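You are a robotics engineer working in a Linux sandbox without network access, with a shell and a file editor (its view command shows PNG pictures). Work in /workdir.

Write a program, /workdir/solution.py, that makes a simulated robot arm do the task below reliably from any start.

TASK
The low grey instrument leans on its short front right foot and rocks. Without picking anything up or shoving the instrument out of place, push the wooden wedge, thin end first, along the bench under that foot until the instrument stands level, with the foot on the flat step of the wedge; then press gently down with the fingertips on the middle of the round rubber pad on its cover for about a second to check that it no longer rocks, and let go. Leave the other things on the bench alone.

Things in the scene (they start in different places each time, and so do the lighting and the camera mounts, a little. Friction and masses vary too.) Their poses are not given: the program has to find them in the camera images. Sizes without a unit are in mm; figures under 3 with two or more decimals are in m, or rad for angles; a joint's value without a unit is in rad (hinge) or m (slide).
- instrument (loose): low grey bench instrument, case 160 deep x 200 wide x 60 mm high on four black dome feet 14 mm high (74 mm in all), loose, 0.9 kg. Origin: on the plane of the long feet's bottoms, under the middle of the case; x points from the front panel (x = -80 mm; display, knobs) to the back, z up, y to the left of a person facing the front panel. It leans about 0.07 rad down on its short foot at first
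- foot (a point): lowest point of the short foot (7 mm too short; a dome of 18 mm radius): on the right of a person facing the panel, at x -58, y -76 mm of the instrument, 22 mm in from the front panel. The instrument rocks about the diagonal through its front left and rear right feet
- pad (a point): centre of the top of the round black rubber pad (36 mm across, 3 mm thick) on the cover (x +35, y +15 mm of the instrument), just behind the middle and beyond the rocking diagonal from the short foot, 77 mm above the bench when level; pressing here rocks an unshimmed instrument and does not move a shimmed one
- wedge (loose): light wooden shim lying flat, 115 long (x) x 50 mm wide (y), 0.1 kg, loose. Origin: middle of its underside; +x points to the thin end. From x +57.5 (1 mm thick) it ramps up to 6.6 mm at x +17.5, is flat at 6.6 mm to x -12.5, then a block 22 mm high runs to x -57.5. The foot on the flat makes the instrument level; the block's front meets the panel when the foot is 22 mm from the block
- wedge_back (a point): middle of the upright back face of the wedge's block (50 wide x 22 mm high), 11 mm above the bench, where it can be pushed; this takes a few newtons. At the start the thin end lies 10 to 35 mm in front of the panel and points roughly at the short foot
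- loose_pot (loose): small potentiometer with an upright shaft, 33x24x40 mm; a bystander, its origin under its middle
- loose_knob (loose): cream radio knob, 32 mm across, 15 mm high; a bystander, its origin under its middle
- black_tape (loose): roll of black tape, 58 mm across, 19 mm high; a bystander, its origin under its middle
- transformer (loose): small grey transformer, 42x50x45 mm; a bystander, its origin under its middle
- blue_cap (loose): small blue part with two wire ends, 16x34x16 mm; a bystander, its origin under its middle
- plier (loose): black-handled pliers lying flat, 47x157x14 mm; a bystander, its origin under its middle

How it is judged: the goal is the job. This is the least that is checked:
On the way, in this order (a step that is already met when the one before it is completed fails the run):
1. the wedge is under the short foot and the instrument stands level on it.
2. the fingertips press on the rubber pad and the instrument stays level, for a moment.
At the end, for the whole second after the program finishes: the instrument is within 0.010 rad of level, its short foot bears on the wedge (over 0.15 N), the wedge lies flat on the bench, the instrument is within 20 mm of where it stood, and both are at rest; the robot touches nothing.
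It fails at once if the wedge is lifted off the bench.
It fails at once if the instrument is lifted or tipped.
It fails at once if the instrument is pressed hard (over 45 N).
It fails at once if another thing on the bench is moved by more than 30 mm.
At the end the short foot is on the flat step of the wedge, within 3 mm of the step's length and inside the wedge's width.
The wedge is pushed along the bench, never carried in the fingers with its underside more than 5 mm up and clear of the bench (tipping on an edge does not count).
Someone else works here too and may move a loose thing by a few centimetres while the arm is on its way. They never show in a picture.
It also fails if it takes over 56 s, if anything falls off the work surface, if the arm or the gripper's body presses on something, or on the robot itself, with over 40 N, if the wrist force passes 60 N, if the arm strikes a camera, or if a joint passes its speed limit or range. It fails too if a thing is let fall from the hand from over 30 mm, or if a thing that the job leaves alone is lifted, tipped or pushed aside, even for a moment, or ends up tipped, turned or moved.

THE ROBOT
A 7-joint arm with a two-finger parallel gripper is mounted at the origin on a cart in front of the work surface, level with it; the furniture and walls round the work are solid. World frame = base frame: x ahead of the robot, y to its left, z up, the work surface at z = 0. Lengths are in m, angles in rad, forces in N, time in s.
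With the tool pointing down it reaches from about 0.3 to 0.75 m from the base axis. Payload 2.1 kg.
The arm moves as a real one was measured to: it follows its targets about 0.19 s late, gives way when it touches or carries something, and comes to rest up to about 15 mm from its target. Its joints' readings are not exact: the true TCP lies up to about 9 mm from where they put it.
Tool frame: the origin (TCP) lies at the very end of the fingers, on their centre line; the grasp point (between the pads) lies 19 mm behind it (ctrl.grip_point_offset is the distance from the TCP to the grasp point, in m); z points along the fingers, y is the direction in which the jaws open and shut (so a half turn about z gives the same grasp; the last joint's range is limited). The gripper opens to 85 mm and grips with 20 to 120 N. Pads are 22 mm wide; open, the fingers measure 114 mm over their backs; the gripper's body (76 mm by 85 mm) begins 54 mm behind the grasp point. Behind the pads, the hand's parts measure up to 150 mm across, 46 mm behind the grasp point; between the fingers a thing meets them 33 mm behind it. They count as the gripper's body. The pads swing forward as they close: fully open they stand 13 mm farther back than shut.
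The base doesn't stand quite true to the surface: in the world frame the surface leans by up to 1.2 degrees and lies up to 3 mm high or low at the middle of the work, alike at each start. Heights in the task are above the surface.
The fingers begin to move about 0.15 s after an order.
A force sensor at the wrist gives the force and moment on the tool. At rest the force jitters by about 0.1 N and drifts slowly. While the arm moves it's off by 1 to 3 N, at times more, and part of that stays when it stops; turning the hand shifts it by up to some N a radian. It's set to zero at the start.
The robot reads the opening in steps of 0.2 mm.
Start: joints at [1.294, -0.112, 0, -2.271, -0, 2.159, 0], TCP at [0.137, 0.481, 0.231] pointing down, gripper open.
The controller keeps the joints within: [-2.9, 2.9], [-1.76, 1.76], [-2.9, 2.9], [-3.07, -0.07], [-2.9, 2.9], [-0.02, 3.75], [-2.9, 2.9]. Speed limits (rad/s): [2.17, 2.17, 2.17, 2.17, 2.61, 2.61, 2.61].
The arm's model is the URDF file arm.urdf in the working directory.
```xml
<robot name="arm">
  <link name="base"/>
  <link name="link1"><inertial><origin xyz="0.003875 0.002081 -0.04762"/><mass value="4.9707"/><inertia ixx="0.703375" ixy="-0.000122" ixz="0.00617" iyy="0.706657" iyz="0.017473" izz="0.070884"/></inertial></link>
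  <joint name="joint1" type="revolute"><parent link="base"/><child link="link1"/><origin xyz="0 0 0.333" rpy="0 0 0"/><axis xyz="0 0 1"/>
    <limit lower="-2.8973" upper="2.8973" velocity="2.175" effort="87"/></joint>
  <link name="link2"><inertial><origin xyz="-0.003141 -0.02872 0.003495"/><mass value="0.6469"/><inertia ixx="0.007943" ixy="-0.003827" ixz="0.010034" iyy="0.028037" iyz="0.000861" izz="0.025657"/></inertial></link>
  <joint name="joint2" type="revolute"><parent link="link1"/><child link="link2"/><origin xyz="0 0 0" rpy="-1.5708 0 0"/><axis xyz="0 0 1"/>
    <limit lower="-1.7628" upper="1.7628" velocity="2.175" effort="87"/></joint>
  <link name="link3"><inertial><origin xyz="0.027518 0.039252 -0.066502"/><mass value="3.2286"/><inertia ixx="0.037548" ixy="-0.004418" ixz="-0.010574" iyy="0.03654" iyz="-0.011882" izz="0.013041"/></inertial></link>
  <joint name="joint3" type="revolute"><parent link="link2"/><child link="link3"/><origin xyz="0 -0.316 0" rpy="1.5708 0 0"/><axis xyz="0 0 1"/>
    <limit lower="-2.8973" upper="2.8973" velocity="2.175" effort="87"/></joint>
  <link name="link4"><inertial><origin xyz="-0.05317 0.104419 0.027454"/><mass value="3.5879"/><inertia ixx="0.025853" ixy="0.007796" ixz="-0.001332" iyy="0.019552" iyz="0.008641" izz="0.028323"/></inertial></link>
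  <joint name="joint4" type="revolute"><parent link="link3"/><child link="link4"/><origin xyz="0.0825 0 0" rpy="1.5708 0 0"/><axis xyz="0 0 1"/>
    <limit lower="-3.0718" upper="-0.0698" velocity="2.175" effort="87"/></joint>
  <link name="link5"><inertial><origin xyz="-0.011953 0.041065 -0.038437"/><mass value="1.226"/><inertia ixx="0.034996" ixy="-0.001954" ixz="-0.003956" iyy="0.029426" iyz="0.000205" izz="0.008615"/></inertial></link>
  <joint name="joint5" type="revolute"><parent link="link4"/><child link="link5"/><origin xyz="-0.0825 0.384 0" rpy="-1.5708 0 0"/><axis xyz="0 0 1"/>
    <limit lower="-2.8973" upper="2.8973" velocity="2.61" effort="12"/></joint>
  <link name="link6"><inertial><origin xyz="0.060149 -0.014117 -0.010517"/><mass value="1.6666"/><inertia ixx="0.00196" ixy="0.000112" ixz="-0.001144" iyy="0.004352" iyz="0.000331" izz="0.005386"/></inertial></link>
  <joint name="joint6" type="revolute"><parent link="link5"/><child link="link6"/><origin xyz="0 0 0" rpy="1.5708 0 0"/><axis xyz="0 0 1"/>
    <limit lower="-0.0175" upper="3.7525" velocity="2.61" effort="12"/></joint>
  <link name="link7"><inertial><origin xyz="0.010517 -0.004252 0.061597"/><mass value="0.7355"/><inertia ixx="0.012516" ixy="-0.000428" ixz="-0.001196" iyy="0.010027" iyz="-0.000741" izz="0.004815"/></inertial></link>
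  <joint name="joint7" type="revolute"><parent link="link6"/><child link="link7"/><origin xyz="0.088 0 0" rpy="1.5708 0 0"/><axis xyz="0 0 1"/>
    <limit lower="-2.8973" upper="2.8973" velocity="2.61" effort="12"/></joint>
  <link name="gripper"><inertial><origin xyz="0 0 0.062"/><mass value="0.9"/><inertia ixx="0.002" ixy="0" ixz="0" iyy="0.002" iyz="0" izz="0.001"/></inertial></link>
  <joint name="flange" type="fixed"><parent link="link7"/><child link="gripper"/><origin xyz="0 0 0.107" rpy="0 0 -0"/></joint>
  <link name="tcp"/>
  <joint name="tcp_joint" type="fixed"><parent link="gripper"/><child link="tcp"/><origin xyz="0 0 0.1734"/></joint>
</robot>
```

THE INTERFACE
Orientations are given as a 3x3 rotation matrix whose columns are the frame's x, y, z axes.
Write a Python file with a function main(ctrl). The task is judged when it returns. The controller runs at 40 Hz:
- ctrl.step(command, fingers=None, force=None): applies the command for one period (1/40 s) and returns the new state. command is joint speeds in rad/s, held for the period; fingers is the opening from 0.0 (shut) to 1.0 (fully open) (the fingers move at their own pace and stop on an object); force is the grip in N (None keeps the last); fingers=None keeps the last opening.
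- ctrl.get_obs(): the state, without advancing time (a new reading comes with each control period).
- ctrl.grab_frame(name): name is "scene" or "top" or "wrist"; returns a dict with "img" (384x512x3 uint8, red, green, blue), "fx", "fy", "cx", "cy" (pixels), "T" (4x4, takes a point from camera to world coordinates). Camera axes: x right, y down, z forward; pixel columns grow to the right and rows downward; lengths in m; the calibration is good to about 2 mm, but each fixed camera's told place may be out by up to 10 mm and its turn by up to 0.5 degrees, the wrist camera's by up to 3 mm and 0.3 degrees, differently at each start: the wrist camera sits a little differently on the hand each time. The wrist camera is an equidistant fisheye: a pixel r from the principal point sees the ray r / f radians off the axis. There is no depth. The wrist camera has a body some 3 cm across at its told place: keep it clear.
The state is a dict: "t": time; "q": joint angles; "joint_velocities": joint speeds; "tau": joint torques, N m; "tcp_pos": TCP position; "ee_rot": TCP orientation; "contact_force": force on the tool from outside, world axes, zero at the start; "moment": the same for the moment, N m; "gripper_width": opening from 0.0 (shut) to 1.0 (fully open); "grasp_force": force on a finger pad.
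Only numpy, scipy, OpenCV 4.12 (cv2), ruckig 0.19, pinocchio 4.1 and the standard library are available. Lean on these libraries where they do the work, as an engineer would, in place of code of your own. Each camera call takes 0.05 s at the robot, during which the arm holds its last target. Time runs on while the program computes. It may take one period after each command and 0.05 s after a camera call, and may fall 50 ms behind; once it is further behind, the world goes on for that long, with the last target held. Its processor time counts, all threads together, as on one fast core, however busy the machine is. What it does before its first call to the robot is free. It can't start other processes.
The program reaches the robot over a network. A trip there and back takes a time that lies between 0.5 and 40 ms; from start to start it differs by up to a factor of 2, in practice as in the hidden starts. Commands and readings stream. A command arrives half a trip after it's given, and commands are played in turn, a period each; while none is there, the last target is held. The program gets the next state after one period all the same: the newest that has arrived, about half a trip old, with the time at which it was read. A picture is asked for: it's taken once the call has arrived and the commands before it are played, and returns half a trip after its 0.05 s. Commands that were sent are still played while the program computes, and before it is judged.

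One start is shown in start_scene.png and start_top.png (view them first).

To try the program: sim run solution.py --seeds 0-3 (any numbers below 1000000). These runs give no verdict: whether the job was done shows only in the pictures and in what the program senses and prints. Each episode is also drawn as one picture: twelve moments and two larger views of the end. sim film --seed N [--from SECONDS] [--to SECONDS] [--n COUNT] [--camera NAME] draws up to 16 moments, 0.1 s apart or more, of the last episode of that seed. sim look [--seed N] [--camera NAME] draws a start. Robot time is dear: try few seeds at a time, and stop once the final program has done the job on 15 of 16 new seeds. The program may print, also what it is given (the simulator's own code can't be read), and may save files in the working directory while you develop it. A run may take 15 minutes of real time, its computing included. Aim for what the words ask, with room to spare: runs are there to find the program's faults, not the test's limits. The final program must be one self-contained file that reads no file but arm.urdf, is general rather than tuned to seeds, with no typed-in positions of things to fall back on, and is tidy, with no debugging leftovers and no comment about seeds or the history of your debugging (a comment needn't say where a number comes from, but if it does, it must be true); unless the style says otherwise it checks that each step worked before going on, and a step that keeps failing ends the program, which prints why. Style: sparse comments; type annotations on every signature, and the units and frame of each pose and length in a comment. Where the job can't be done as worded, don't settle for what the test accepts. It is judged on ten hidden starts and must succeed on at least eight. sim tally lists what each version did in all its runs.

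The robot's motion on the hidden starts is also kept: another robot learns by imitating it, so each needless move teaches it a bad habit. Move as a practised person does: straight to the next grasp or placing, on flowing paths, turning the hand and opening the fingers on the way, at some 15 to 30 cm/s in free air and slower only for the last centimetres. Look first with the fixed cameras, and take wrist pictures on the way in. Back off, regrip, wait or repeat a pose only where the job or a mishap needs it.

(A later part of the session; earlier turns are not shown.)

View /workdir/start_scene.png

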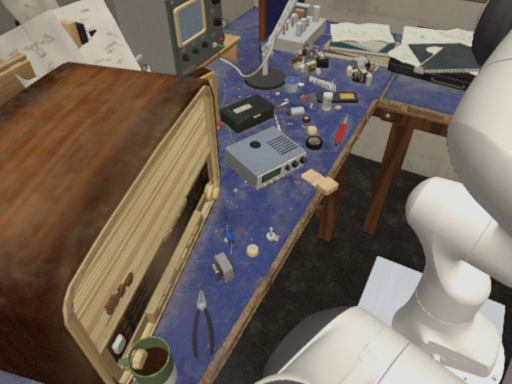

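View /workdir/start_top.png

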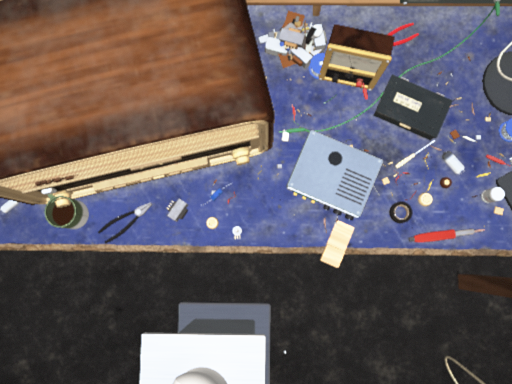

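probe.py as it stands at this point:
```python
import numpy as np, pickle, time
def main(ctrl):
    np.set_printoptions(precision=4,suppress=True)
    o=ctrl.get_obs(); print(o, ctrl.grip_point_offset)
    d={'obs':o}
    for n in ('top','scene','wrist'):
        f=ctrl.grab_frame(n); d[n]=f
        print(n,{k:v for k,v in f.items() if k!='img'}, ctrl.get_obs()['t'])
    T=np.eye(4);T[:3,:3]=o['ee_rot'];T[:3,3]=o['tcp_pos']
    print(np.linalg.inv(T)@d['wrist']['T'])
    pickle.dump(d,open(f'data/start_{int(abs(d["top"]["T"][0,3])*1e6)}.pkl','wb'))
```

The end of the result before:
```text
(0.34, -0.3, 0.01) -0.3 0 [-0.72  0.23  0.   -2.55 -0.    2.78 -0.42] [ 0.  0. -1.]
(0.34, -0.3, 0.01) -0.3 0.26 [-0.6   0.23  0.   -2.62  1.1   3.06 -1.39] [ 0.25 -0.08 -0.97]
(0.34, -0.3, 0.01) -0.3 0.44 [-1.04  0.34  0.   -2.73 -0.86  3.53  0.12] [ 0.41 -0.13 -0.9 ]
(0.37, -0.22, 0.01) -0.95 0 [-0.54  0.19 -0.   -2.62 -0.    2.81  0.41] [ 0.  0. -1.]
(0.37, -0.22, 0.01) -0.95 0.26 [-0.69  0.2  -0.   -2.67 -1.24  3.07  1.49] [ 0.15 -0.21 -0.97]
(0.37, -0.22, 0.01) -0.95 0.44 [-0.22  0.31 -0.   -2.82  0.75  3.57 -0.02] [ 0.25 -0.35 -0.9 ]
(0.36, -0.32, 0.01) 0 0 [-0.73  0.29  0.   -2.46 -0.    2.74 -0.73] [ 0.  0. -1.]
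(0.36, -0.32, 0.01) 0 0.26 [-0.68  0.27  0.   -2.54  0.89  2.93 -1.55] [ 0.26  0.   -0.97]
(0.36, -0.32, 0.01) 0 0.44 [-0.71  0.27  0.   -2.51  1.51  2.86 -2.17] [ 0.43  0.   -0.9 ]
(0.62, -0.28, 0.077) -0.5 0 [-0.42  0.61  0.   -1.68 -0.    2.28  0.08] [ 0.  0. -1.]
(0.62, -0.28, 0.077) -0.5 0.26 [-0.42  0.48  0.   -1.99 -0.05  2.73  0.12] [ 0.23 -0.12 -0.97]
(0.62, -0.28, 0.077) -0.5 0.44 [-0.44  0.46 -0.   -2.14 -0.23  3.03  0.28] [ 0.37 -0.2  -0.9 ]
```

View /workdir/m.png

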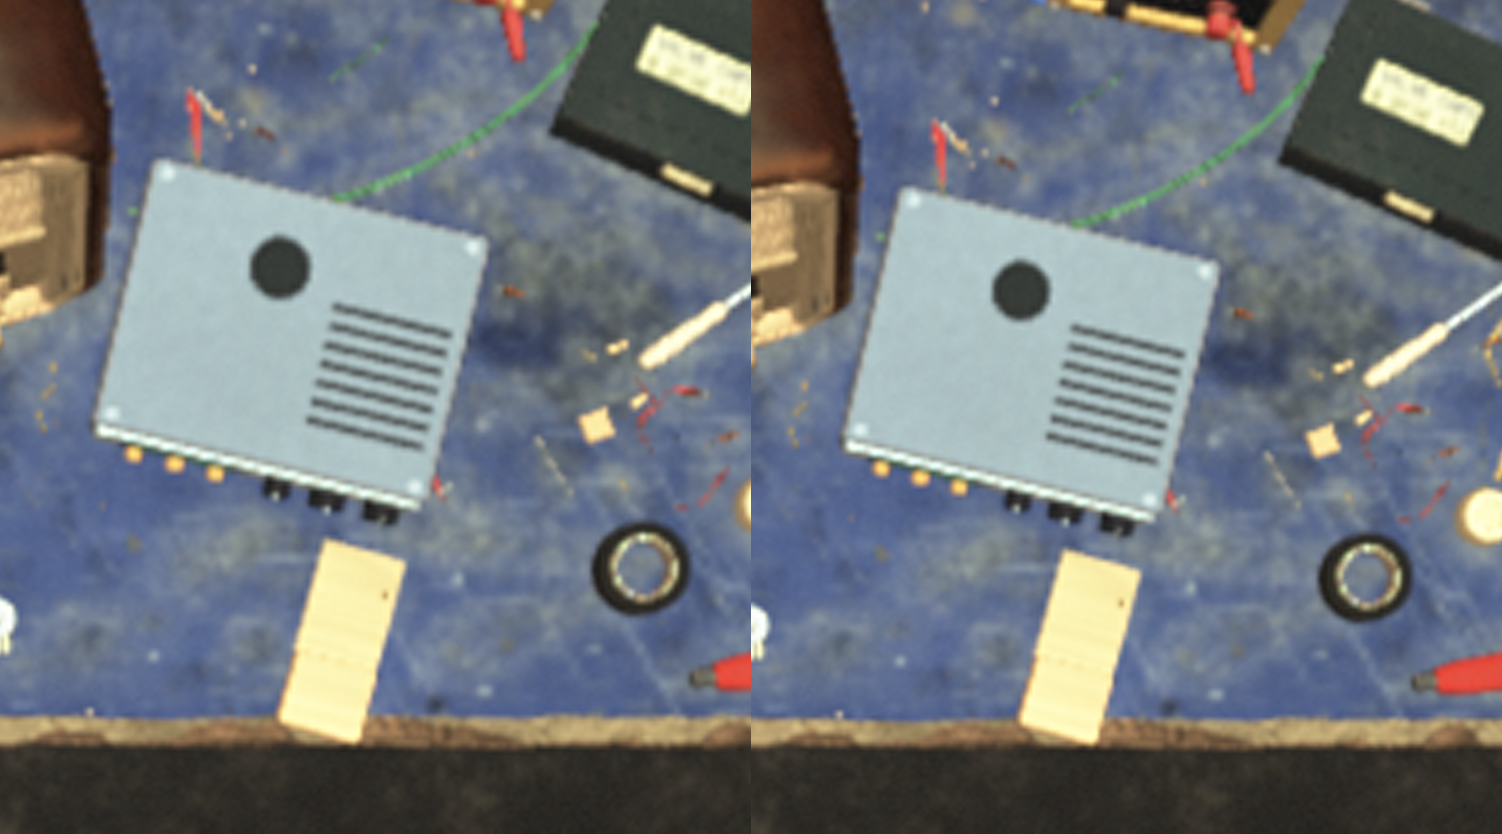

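```bash
cd /workdir; cat > probe.py <<'E'
import numpy as np, pickle, cv2, pinocchio as pin
from scipy.interpolate import CubicSpline
m=pin.buildModelFromUrdf('arm.urdf');D=m.createData();fid=m.getFrameId('tcp');DT=.025
def R(h,t): return pin.rpy.rpyToMatrix(0,0,h)@pin.rpy.rpyToMatrix(0,-t,0)@np.diag([1,-1,-1.])
def ik(q,x):
    q=q.copy()
    for i in range(3):
        pin.framesForwardKinematics(m,D,q);M=D.oMf[fid]
        e=np.r_[x[:3]-M.translation,pin.log3(R(x[3],x[4])@M.rotation.T)]
        J=pin.computeFrameJacobian(m,D,q,fid,pin.LOCAL_WORLD_ALIGNED);Ji=np.linalg.pinv(J)
        n=np.zeros(7);n[2]=-q[2]*.05
        q+=(Ji@e+(np.eye(7)-Ji@J)@n)
    return q
def main(ctrl):
    o=ctrl.get_obs(); f=ctrl.grab_frame('top'); frames=[('top',o,f)];log=[]
    s=.0025
    X,Y=np.meshgrid(np.arange(.3,.65,s),np.arange(-.5,-.1,s),indexing='ij')
    P=(np.stack([X,Y,0*X+.01],-1)-f['T'][:3,3])@f['T'][:3,:3]
    I=cv2.remap(f['img'],(f['fx']*P[...,0]/P[...,2]+f['cx']).astype('f4'),(f['fy']*P[...,1]/P[...,2]+f['cy']).astype('f4'),cv2.INTER_LINEAR).astype(int)
    M=cv2.morphologyEx(((I[...,0]-I[...,2]>15)&(I[...,1]>160)).astype('u1'),cv2.MORPH_OPEN,cv2.getStructuringElement(2,(15,15)))
    n,L,st,_=cv2.connectedComponentsWithStats(M);k=1+st[1:,4].argmax()
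    p=np.c_[X[L==k],Y[L==k]];c=p.mean(0);a=np.linalg.svd(p-c,full_matrices=False)[2][0];a*=np.sign(a[0]);h=np.arctan2(a[1],a[0])
    print(c,h)
    S={'q':o['q'].copy(),'x':np.r_[o['tcp_pos'],1.294,0]}
    def go(xs,T,fing=None):
        xs=np.vstack([S['x'],xs]);u=np.linspace(0,1,len(xs));sp=CubicSpline(u,xs)
        for t in np.linspace(0,1,int(T/DT))[1:]:
            x=sp(t**3*(10-15*t+6*t*t));q=ik(S['q'],x)
            o=ctrl.step((q-S['q'])/DT,fing);S['q']=q;log.append((x,q,o))
        S['x']=x
    def shot(n='wrist'): frames.append((n,ctrl.get_obs(),ctrl.grab_frame(n)))
    def at(d,z,t=0): return np.r_[c+a*d,z,h,t]
    go([[.43,.1,.23,.3,.15],at(-.04,.2,.35)],3.5);go([S['x']],.5);shot()
    go([at(-.06,.12,.25)],1);go([S['x']],.5);shot();shot('scene');shot('top')
    go([at(-.08,.06,0)],1);go([S['x']],.5);shot()
    go([S['x']],.8,.3);shot()
    go([at(-.0,.06,0)],2.);go([S['x']],.5);shot()
    go([at(-.0,.14,0),at(.13,.16,0)],2.,0.);go([S['x']],.5);shot()
    pickle.dump((frames,log),open(f'data/p_{int(abs(f["T"][0,3])*1e6)}.pkl','wb'))
E
sim run probe.py --seeds 2-3; ls data
```

```text
seed 2: ran (14.58 s)
  peaks (forces smoothed over 0.04 s; joint_speed as a share of its limit): {'wrist_N': 1.0, 'joint_speed': 0.46}
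  printed:
    [ 0.43008545 -0.26418412] -0.9862293250462141
seed 3: ran (14.57 s)
  peaks (forces smoothed over 0.04 s; joint_speed as a share of its limit): {'wrist_N': 0.97, 'joint_speed': 0.46}
  printed:
    [ 0.38452081 -0.33448795] -0.6050180010220243
seed 2 drawn, picture: /workdir/pics/film_4_2.png
seed 3 drawn, picture: /workdir/pics/film_4_3.png
2 run
p_327545.pkl
p_342360.pkl
start_337935.pkl
start_343067.pkl
```

```bash
cd /workdir; python -c "
import pickle,cv2,numpy as np
np.set_printoptions(precision=1,suppress=True,linewidth=160)
R=[]
for n in ('327545','342360'):
  F,L=pickle.load(open(f'data/p_{n}.pkl','rb'))
  I=[f['img'][...,::-1] for _,_,f in F]
  cv2.imwrite(f'm{n}.png',np.vstack([np.hstack(I[i:i+3]) for i in (0,3,6)]))
for i in range(0,len(L),8):
  x,q,o=L[i]; print(round(o['t'],2),x[:3]*1e3,(o['tcp_pos']-x[:3])*1e3,(o['q']-q)*1e3,o['contact_force'],round(o['gripper_width'],2))
"
```

View /workdir/m327545.png

View /workdir/m342360.png

View /workdir/pics/film_4_2.png

```text
0.09 [136.7 481.2 231.5] [ 0. -0. -0.] [-0.  -0.4  0.  -0.6  0.   0.8  0. ] [ 0.1 -0.2  0. ] 1.0
0.29 [139.1 479.4 231.6] [-2.3  1.8 -0.1] [ 3.2  3.2  2.2  3.5  0.3 -0.3  0.2] [ 0.  -0.1  0. ] 1.0
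0.49 [151.  470.1 231.9] [-12.8  10.6  -0.4] [20.7 21.7  9.7 23.9  2.  -5.5  1.2] [-0.6 -0.6  0.2] 1.0
0.69 [177.1 449.2 232.5] [-27.8  26.2  -2.9] [ 51.1  59.8  19.   61.3   6.4 -16.4   3.7] [-0.5  0.7  0. ] 1.0
0.89 [217.5 414.3 233.4] [-42.2  43.5  -5.9] [ 89.   98.2  25.9  96.7  15.5 -32.3   7.9] [-0.8  3.  -1. ] 1.0
1.09 [268.5 365.2 234.1] [-52.2  60.6  -5.7] [130.7 114.8  28.4 112.8  28.7 -44.2  12.3] [ 0.7  0.3 -1.8] 1.0
1.29 [323.3 302.7 234.4] [-53.8  74.7  -4.3] [168.9 110.2  24.9 108.7  33.7 -52.4   9.8] [-0.2  0.5 -0.3] 1.0
1.49 [374.3 229.2 233.7] [-47.8  84.6  -2.8] [197.2  92.   16.3  94.1  32.4 -61.6   2.9] [ 0.9  1.  -2.3] 1.0
1.69 [414.3 147.8 231.7] [-35.7  90.8  -1.2] [213.2  71.5   5.5  80.8  28.5 -72.2  -6.4] [3.5 1.5 2.2] 1.0
1.89 [438.5  62.5 228.4] [-19.3  93.5   0.4] [218.5  57.9  -4.1  75.3  25.1 -81.9 -14.1] [ 2.  -1.4 -3.6] 1.0
2.09 [445.5 -22.2 223.9] [-1.1 91.8  1.6] [215.8  52.1 -10.1  75.8  23.8 -89.  -18.9] [ 0.2 -0.6  0.8] 1.0
2.29 [ 437.3 -101.7  218.6] [15.2 85.2  2.1] [207.5  47.6 -14.1  75.2  21.1 -92.  -14.4] [ 2.9 -0.4  0.4] 1.0
2.49 [ 418.8 -171.7  213.1] [26.  73.9  2. ] [193.8  38.5 -19.3  67.9  11.7 -90.    4.3] [-0.7 -2.4 -1.2] 1.0
2.69 [ 396.2 -228.7  208.1] [29.3 58.9  1.5] [172.6  24.4 -27.   53.5  -8.  -82.2  27.6] [ 1.9 -0.8 -2.1] 1.0
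2.89 [ 375.5 -270.5  204.2] [24.5 42.1  1.8] [141.8   6.5 -35.7  35.  -37.2 -70.3  46.7] [-1.2 -0.7 -1.2] 1.0
3.09 [ 360.7 -296.6  201.5] [15.1 26.3  2.7] [106.9  -9.  -43.5  18.2 -64.6 -56.1  59.5] [-3.4 -1.4 -0.7] 1.0
3.29 [ 353.4 -308.9  200.3] [ 6.2 13.4  2.6] [ 74.8 -12.6 -47.9   9.3 -66.3 -40.6  55.8] [-0.5 -1.2 -0.8] 1.0
3.49 [ 351.6 -311.7  200. ] [0.4 4.1 1.3] [ 49.6  -6.1 -46.4   7.8 -59.3 -27.8  48.2] [-0.3 -1.   0.2] 1.0
3.69 [ 351.6 -311.7  200. ] [-1.   1.4  0.3] [ 35.5  -1.6 -37.8   7.6 -51.1 -22.3  43.5] [-0.4 -0.3 -0.3] 1.0
3.89 [ 351.6 -311.7  200. ] [-0.4  1.9  0.2] [ 28.9  -1.1 -28.8   7.5 -45.  -21.5  41.3] [-0.2 -0.2 -0.1] 1.0
4.17 [ 351.6 -311.7  199.7] [-0.3  1.9  0.6] [ 20.7  -1.7 -19.6   7.6 -38.3 -21.8  36.7] [-0.2 -0.3 -0.3] 1.0
4.38 [ 349.3 -310.1  188.8] [ 1.8  0.4 11.3] [ 20.4 -22.7 -19.9  14.4 -38.1 -36.6  37.2] [-0.2 -0.7  0.2] 1.0
4.58 [ 343.8 -306.3  161.9] [ 5.3 -1.8 30.7] [ 18.5 -68.  -18.6  21.6 -36.4 -65.8  37.2] [-0.2 -0.2  1. ] 1.0
4.78 [ 338.  -302.3  133.9] [ 5.3 -1.4 35.6] [ 16.9 -92.  -17.2  12.2 -35.3 -73.6  36.7] [-0.7 -0.7 -0.4] 1.0
4.97 [ 335.3 -300.5  120.7] [ 1.8  1.3 19.9] [ 16.2 -60.1 -16.    1.1 -34.9 -49.6  35.6] [-0.8 -0.1 -0.7] 1.0
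5.17 [ 335.2 -300.4  120. ] [-1.1  3.1  2.4] [ 16.  -12.8 -15.4   0.2 -34.5 -22.5  34.7] [-0.1 -1.2 -0.8] 1.0
5.38 [ 335.2 -300.4  120. ] [-1.7  3.4 -1.7] [ 15.7  -1.5 -15.1   0.1 -34.3 -15.7  34.6] [-0.2 -0.5 -0.4] 1.0
5.82 [ 335.2 -300.4  120. ] [-1.5  3.3 -1.6] [ 15.5  -1.5 -14.7   0.1 -34.1 -15.   34.5] [ 0.2 -0.5 -0.1] 1.0
6.02 [ 333.8 -299.4  114.9] [-0.2  2.3  3.5] [ 19.7 -17.1 -17.6 -10.1 -22.8   0.3  25.1] [ 0.  -0.3 -0.3] 1.0
6.22 [ 328.9 -296.    97.1] [ 3.9 -0.4 19.1] [ 25.3 -70.  -19.4 -48.2  14.7  53.6  -6.6] [-0.7 -0.8  0.7] 1.0
6.42 [ 322.8 -291.8   75. ] [ 3.5  2.  26.8] [  20.3 -113.6  -12.   -88.    53.3   86.6  -40. ] [ 0.3  0.2 -0.5] 1.0
6.62 [ 319.2 -289.3   61.7] [ 1.1  4.8 20.3] [ 14.6 -96.6  -7.8 -79.7  52.7  66.8 -48. ] [0.2 0.1 0.5] 1.0
6.82 [ 318.7 -289.    60. ] [-0.3  5.9  5.5] [ 12.7 -38.6  -6.2 -42.4  37.5  36.5 -35.1] [-0.1 -0.9 -0.7] 1.0
7.02 [ 318.7 -289.    60. ] [ 0.7  4.9 -1.1] [ 11.8  -9.3  -5.3 -23.2  33.6  29.6 -31.5] [ 0.2 -0.9 -0.2] 1.0
7.22 [ 318.7 -289.    60. ] [ 1.3  4.4 -1.4] [ 11.3  -6.1  -4.8 -19.3  33.2  27.4 -31.1] [-0.1 -0.9 -0.4] 1.0
7.5 [ 318.7 -289.    60. ] [ 1.4  4.3 -1.3] [ 11.1  -6.2  -4.6 -18.9  33.2  26.9 -31. ] [-0.1 -0.7 -0.2] 1.0
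7.7 [ 318.7 -289.    60. ] [ 1.3  4.3 -1.3] [ 10.9  -6.1  -4.5 -18.9  33.2  26.9 -31. ] [-0.2 -0.8 -0.2] 0.71
7.9 [ 318.7 -289.    60. ] [ 1.3  4.3 -1.3] [ 10.8  -6.1  -4.4 -18.9  33.2  26.8 -31. ] [-0.3 -0.6 -0.2] 0.35
8.1 [ 318.7 -289.    60. ] [ 1.3  4.3 -1.3] [ 10.8  -6.2  -4.3 -18.9  33.2  26.8 -31. ] [-0.1 -0.7 -0.3] 0.3
8.38 [ 319.3 -289.4   60. ] [ 0.8  4.7 -1.3] [ 10.6  -7.8  -4.4 -21.1  33.2  27.4 -31.2] [-0.3 -0.8 -0.1] 0.3
8.58 [ 322.7 -291.7   60. ] [-2.3  6.7 -1. ] [  9.8 -17.2  -4.8 -33.2  33.2  30.4 -32.4] [-0.1 -0.5 -0.2] 0.3
8.78 [ 329.8 -296.6   60. ] [-7.2  9.7  0.1] [  7.9 -33.9  -5.4 -52.8  32.8  34.6 -34.3] [-0.7 -0.1 -0.3] 0.3
8.98 [ 340.2 -303.8   60. ] [-12.2  12.1   1.2] [  5.1 -49.5  -6.  -71.7  32.2  39.4 -36.5] [ 0.9 -1.  -0.5] 0.3
9.18 [ 352.4 -312.3   60. ] [-15.6  13.2   2. ] [  1.6 -59.1  -5.6 -84.2  31.6  43.2 -38.2] [ 0.1 -0.6 -0.2] 0.3
9.38 [ 364.5 -320.6   60. ] [-16.3  13.2   2.4] [ -2.  -60.9  -3.1 -87.2  31.2  44.6 -38.3] [-1.  -0.7 -0.6] 0.3
9.58 [ 374.5 -327.6   60. ] [-14.6  11.5   2.3] [ -5.  -54.6  -0.5 -79.7  30.7  43.  -37.8] [-0.4 -1.   0.5] 0.3
9.78 [ 381.2 -332.2   60. ] [-10.8   8.6   1.7] [ -5.4 -42.2   0.5 -63.7  30.5  38.6 -36.8] [-0.5 -0.4 -0. ] 0.3
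9.98 [ 384.1 -334.2   60. ] [-6.   5.5  0.9] [ -4.4 -27.1   1.  -43.8  30.3  32.8 -35.2] [-0.1 -1.2 -1. ] 0.3
10.18 [ 384.5 -334.5   60. ] [-2.4  3.1  0. ] [ -3.9 -15.1   1.4 -28.2  30.1  28.2 -34.1] [-0.1 -0.6 -0.4] 0.3
10.38 [ 384.5 -334.5   60. ] [-1.4  2.3 -0.5] [ -4.  -10.6   1.7 -23.   30.   26.8 -33.9] [-0.4 -0.7 -0.3] 0.3
10.58 [ 384.5 -334.5   60. ] [-1.3  2.3 -0.6] [ -4.2 -10.1   1.9 -22.6  29.9  26.6 -33.8] [-0.2 -0.6 -0.3] 0.3
10.87 [ 384.1 -334.2   60.9] [-0.9  2.  -1.4] [ -4.1  -7.1   2.  -20.9  29.9  28.  -33.7] [-0.4 -0.7 -0.7] 0.3
11.07 [ 380.4 -331.6   69. ] [ 2.7 -0.4 -9.6] [ -3.5  22.    2.3  -6.   29.8  41.4 -32.6] [-0.3 -0.5 -0.6] 0.03
11.27 [ 373.9 -327.2   87.7] [  8.4  -4.  -27.2] [ -2.1  80.    2.8  17.9  29.7  70.2 -30.8] [-0.6 -0.6 -1.4] 0.0
11.47 [ 371.4 -325.4  112.7] [  9.5  -4.2 -39.3] [ -1.3 109.2   2.7  18.5  29.8  93.1 -30.1] [-1.  -0.6 -1.3] 0.0
11.67 [ 381.  -332.   136.3] [ -1.1   4.  -37.2] [ -2.7  64.3   1.5 -35.   29.9 102.2 -32.9] [ 0.2 -0.8 -1.1] 0.0
11.87 [ 405.6 -349.1  152.4] [-22.1  18.4 -25.9] [  -7.1  -33.6   -0.4 -127.1   29.6  101.7  -38.1] [ 0.8  0.6 -1.3] 0.0
12.07 [ 439.3 -372.4  159.6] [-38.9  29.4  -8.9] [ -11.1 -126.3   -1.4 -203.7   29.4   95.1  -41.1] [-1.  -0.6 -0.6] 0.0
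12.27 [ 470.  -393.6  160.8] [-40.9  32.    5.2] [ -10.5 -164.8   -0.2 -226.3   29.2   87.1  -38.5] [-1.   0.2  1.1] 0.0
12.47 [ 487.5 -405.7  160.2] [-27.7  23.5   6.6] [  -7.6 -125.5    0.7 -173.4   28.5   71.7  -34. ] [-0.3 -0.8 -0.7] 0.0
12.67 [ 491.4 -408.4  160. ] [-10.1  11.3   0.8] [ -5.6 -55.6   1.8 -86.7  27.8  48.8 -30.4] [ 0.4 -0.4  0.1] 0.0
12.87 [ 491.4 -408.4  160. ] [-1.6  5.  -3.2] [ -5.4 -18.    2.5 -39.9  27.4  35.6 -29. ] [-0.1 -0.7 -0.5] 0.0
13.07 [ 491.4 -408.4  160. ] [-0.1  3.8 -3. ] [ -5.7 -12.1   2.9 -30.2  27.1  30.8 -28.8] [-0.3 -0.2 -0.5] 0.0
```

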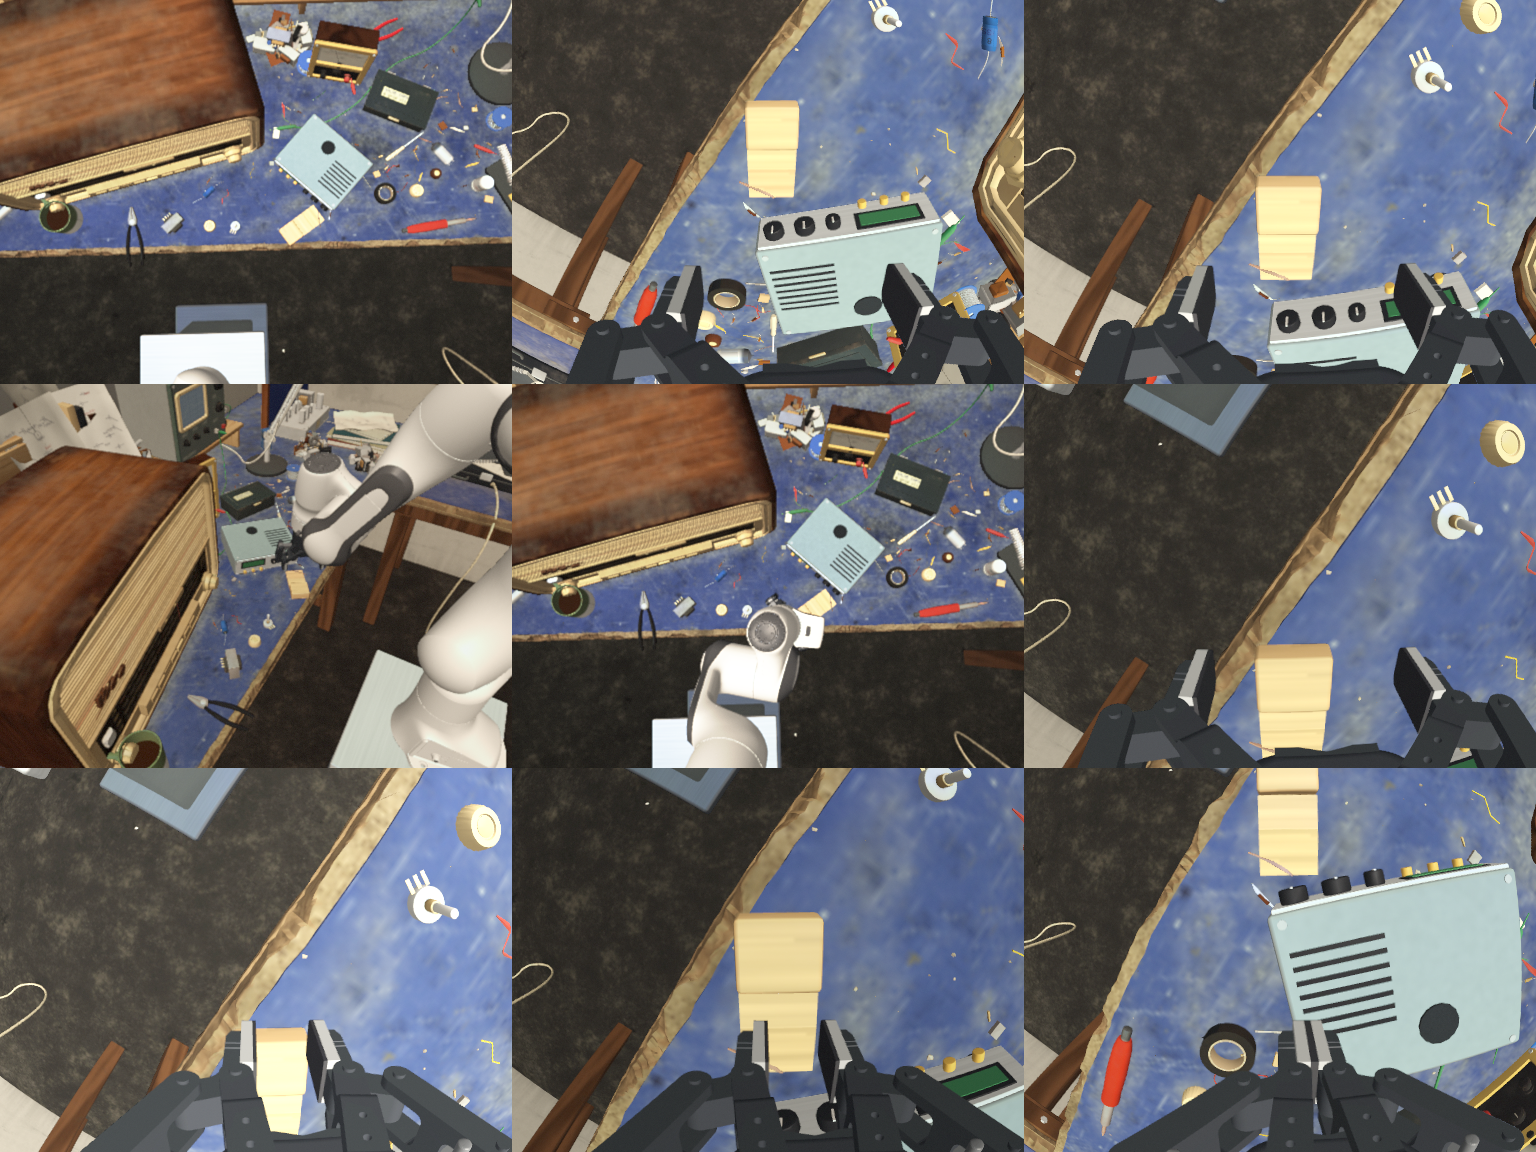

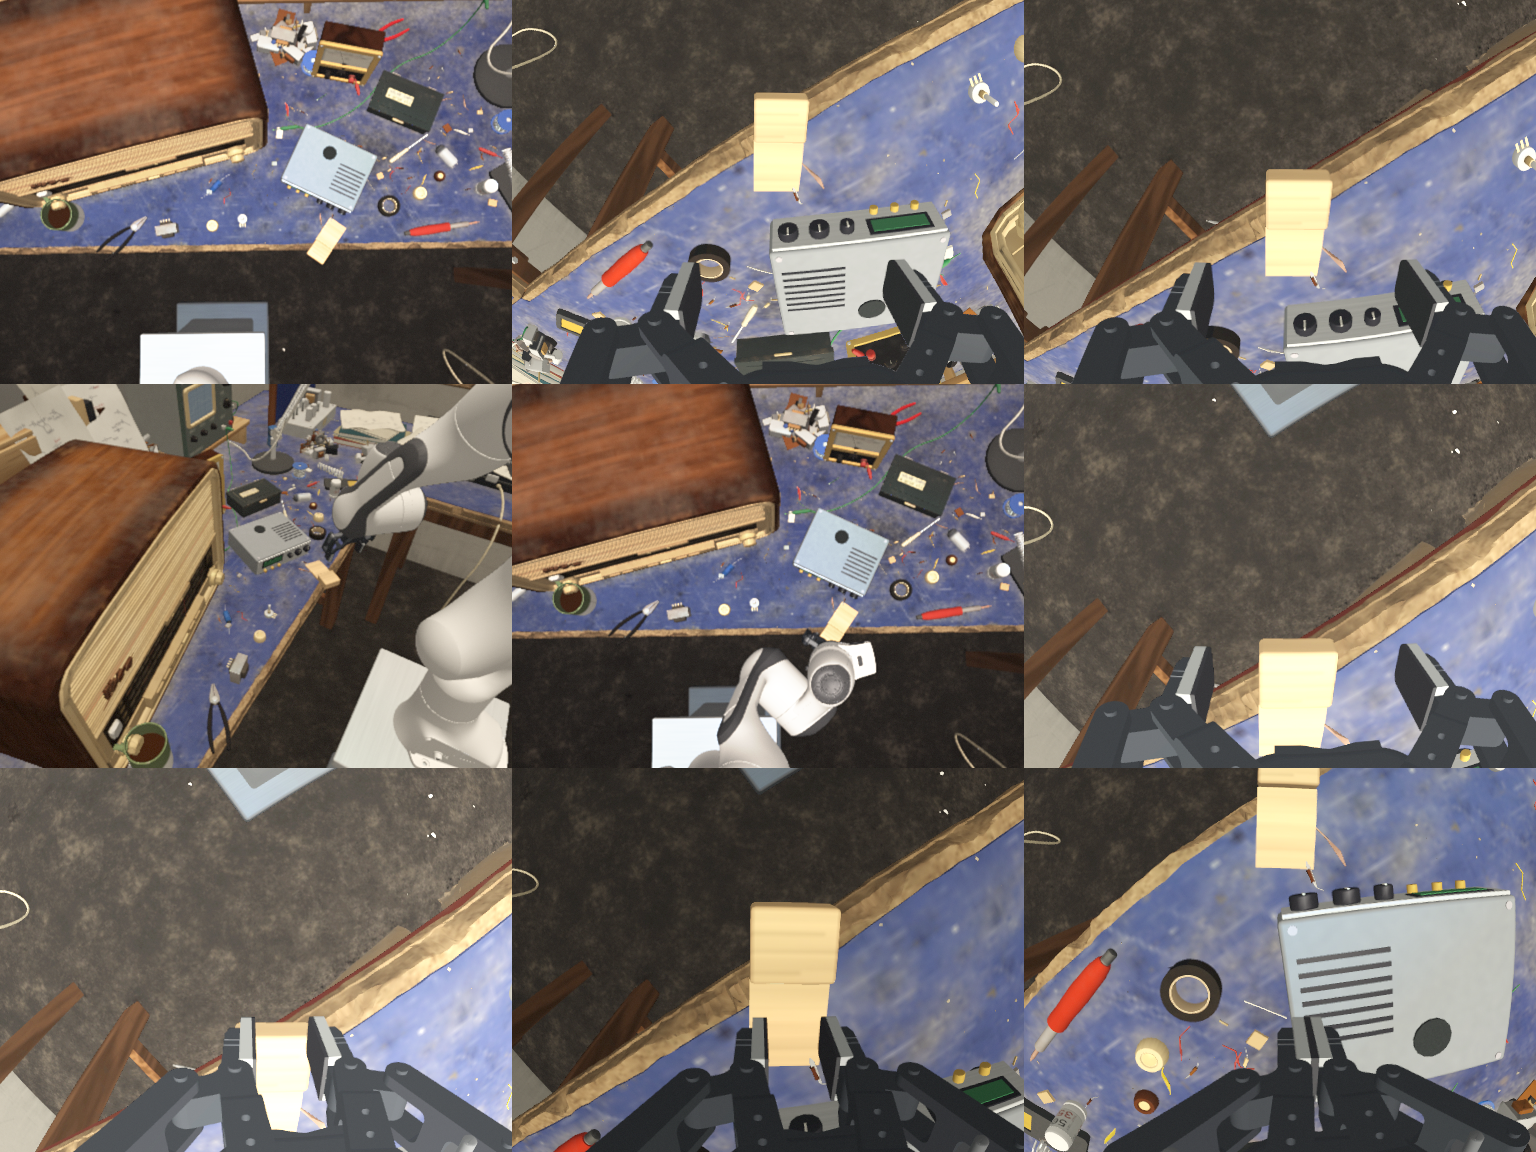

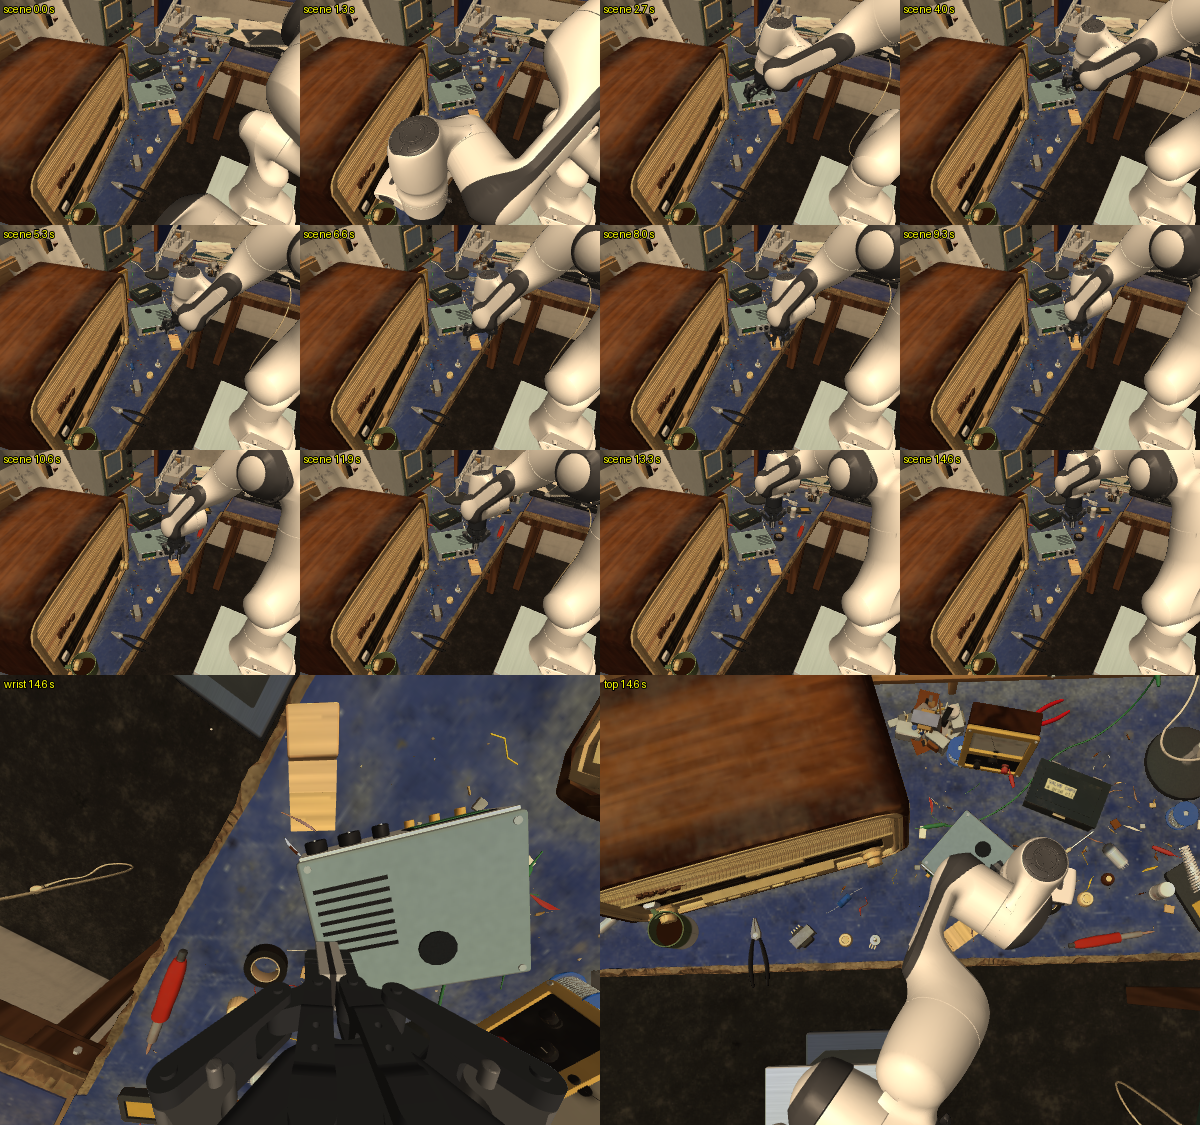

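```bash
cd /workdir; python -c "
import pickle,cv2,numpy as np
F,L=pickle.load(open('data/p_327545.pkl','rb'))
G,L=pickle.load(open('data/p_342360.pkl','rb'))
z=lambda f,x,y,w,h,s: cv2.resize(f[2]['img'][y:y+h,x:x+w,::-1],None,fx=s,fy=s,interpolation=cv2.INTER_CUBIC)
cv2.imwrite('m.png',np.vstack([np.hstack([z(F[1],220,85,240,260,3),z(G[1],220,85,240,260,3)]),np.hstack([z(F[7],200,130,160,190,4.5),z(G[7],200,130,160,190,4.5)])]))
S=[pickle.load(open(f'data/start_{n}.pkl','rb'))['wrist'] for n in (337935,343067)]
cv2.imwrite('m2.png',np.vstack([z(f,130,245,320,90,4.5) for f in (F[1],G[1],(0,0,S[0]),(0,0,S[1]))]))
"
```

View /workdir/m.png

View /workdir/m2.png

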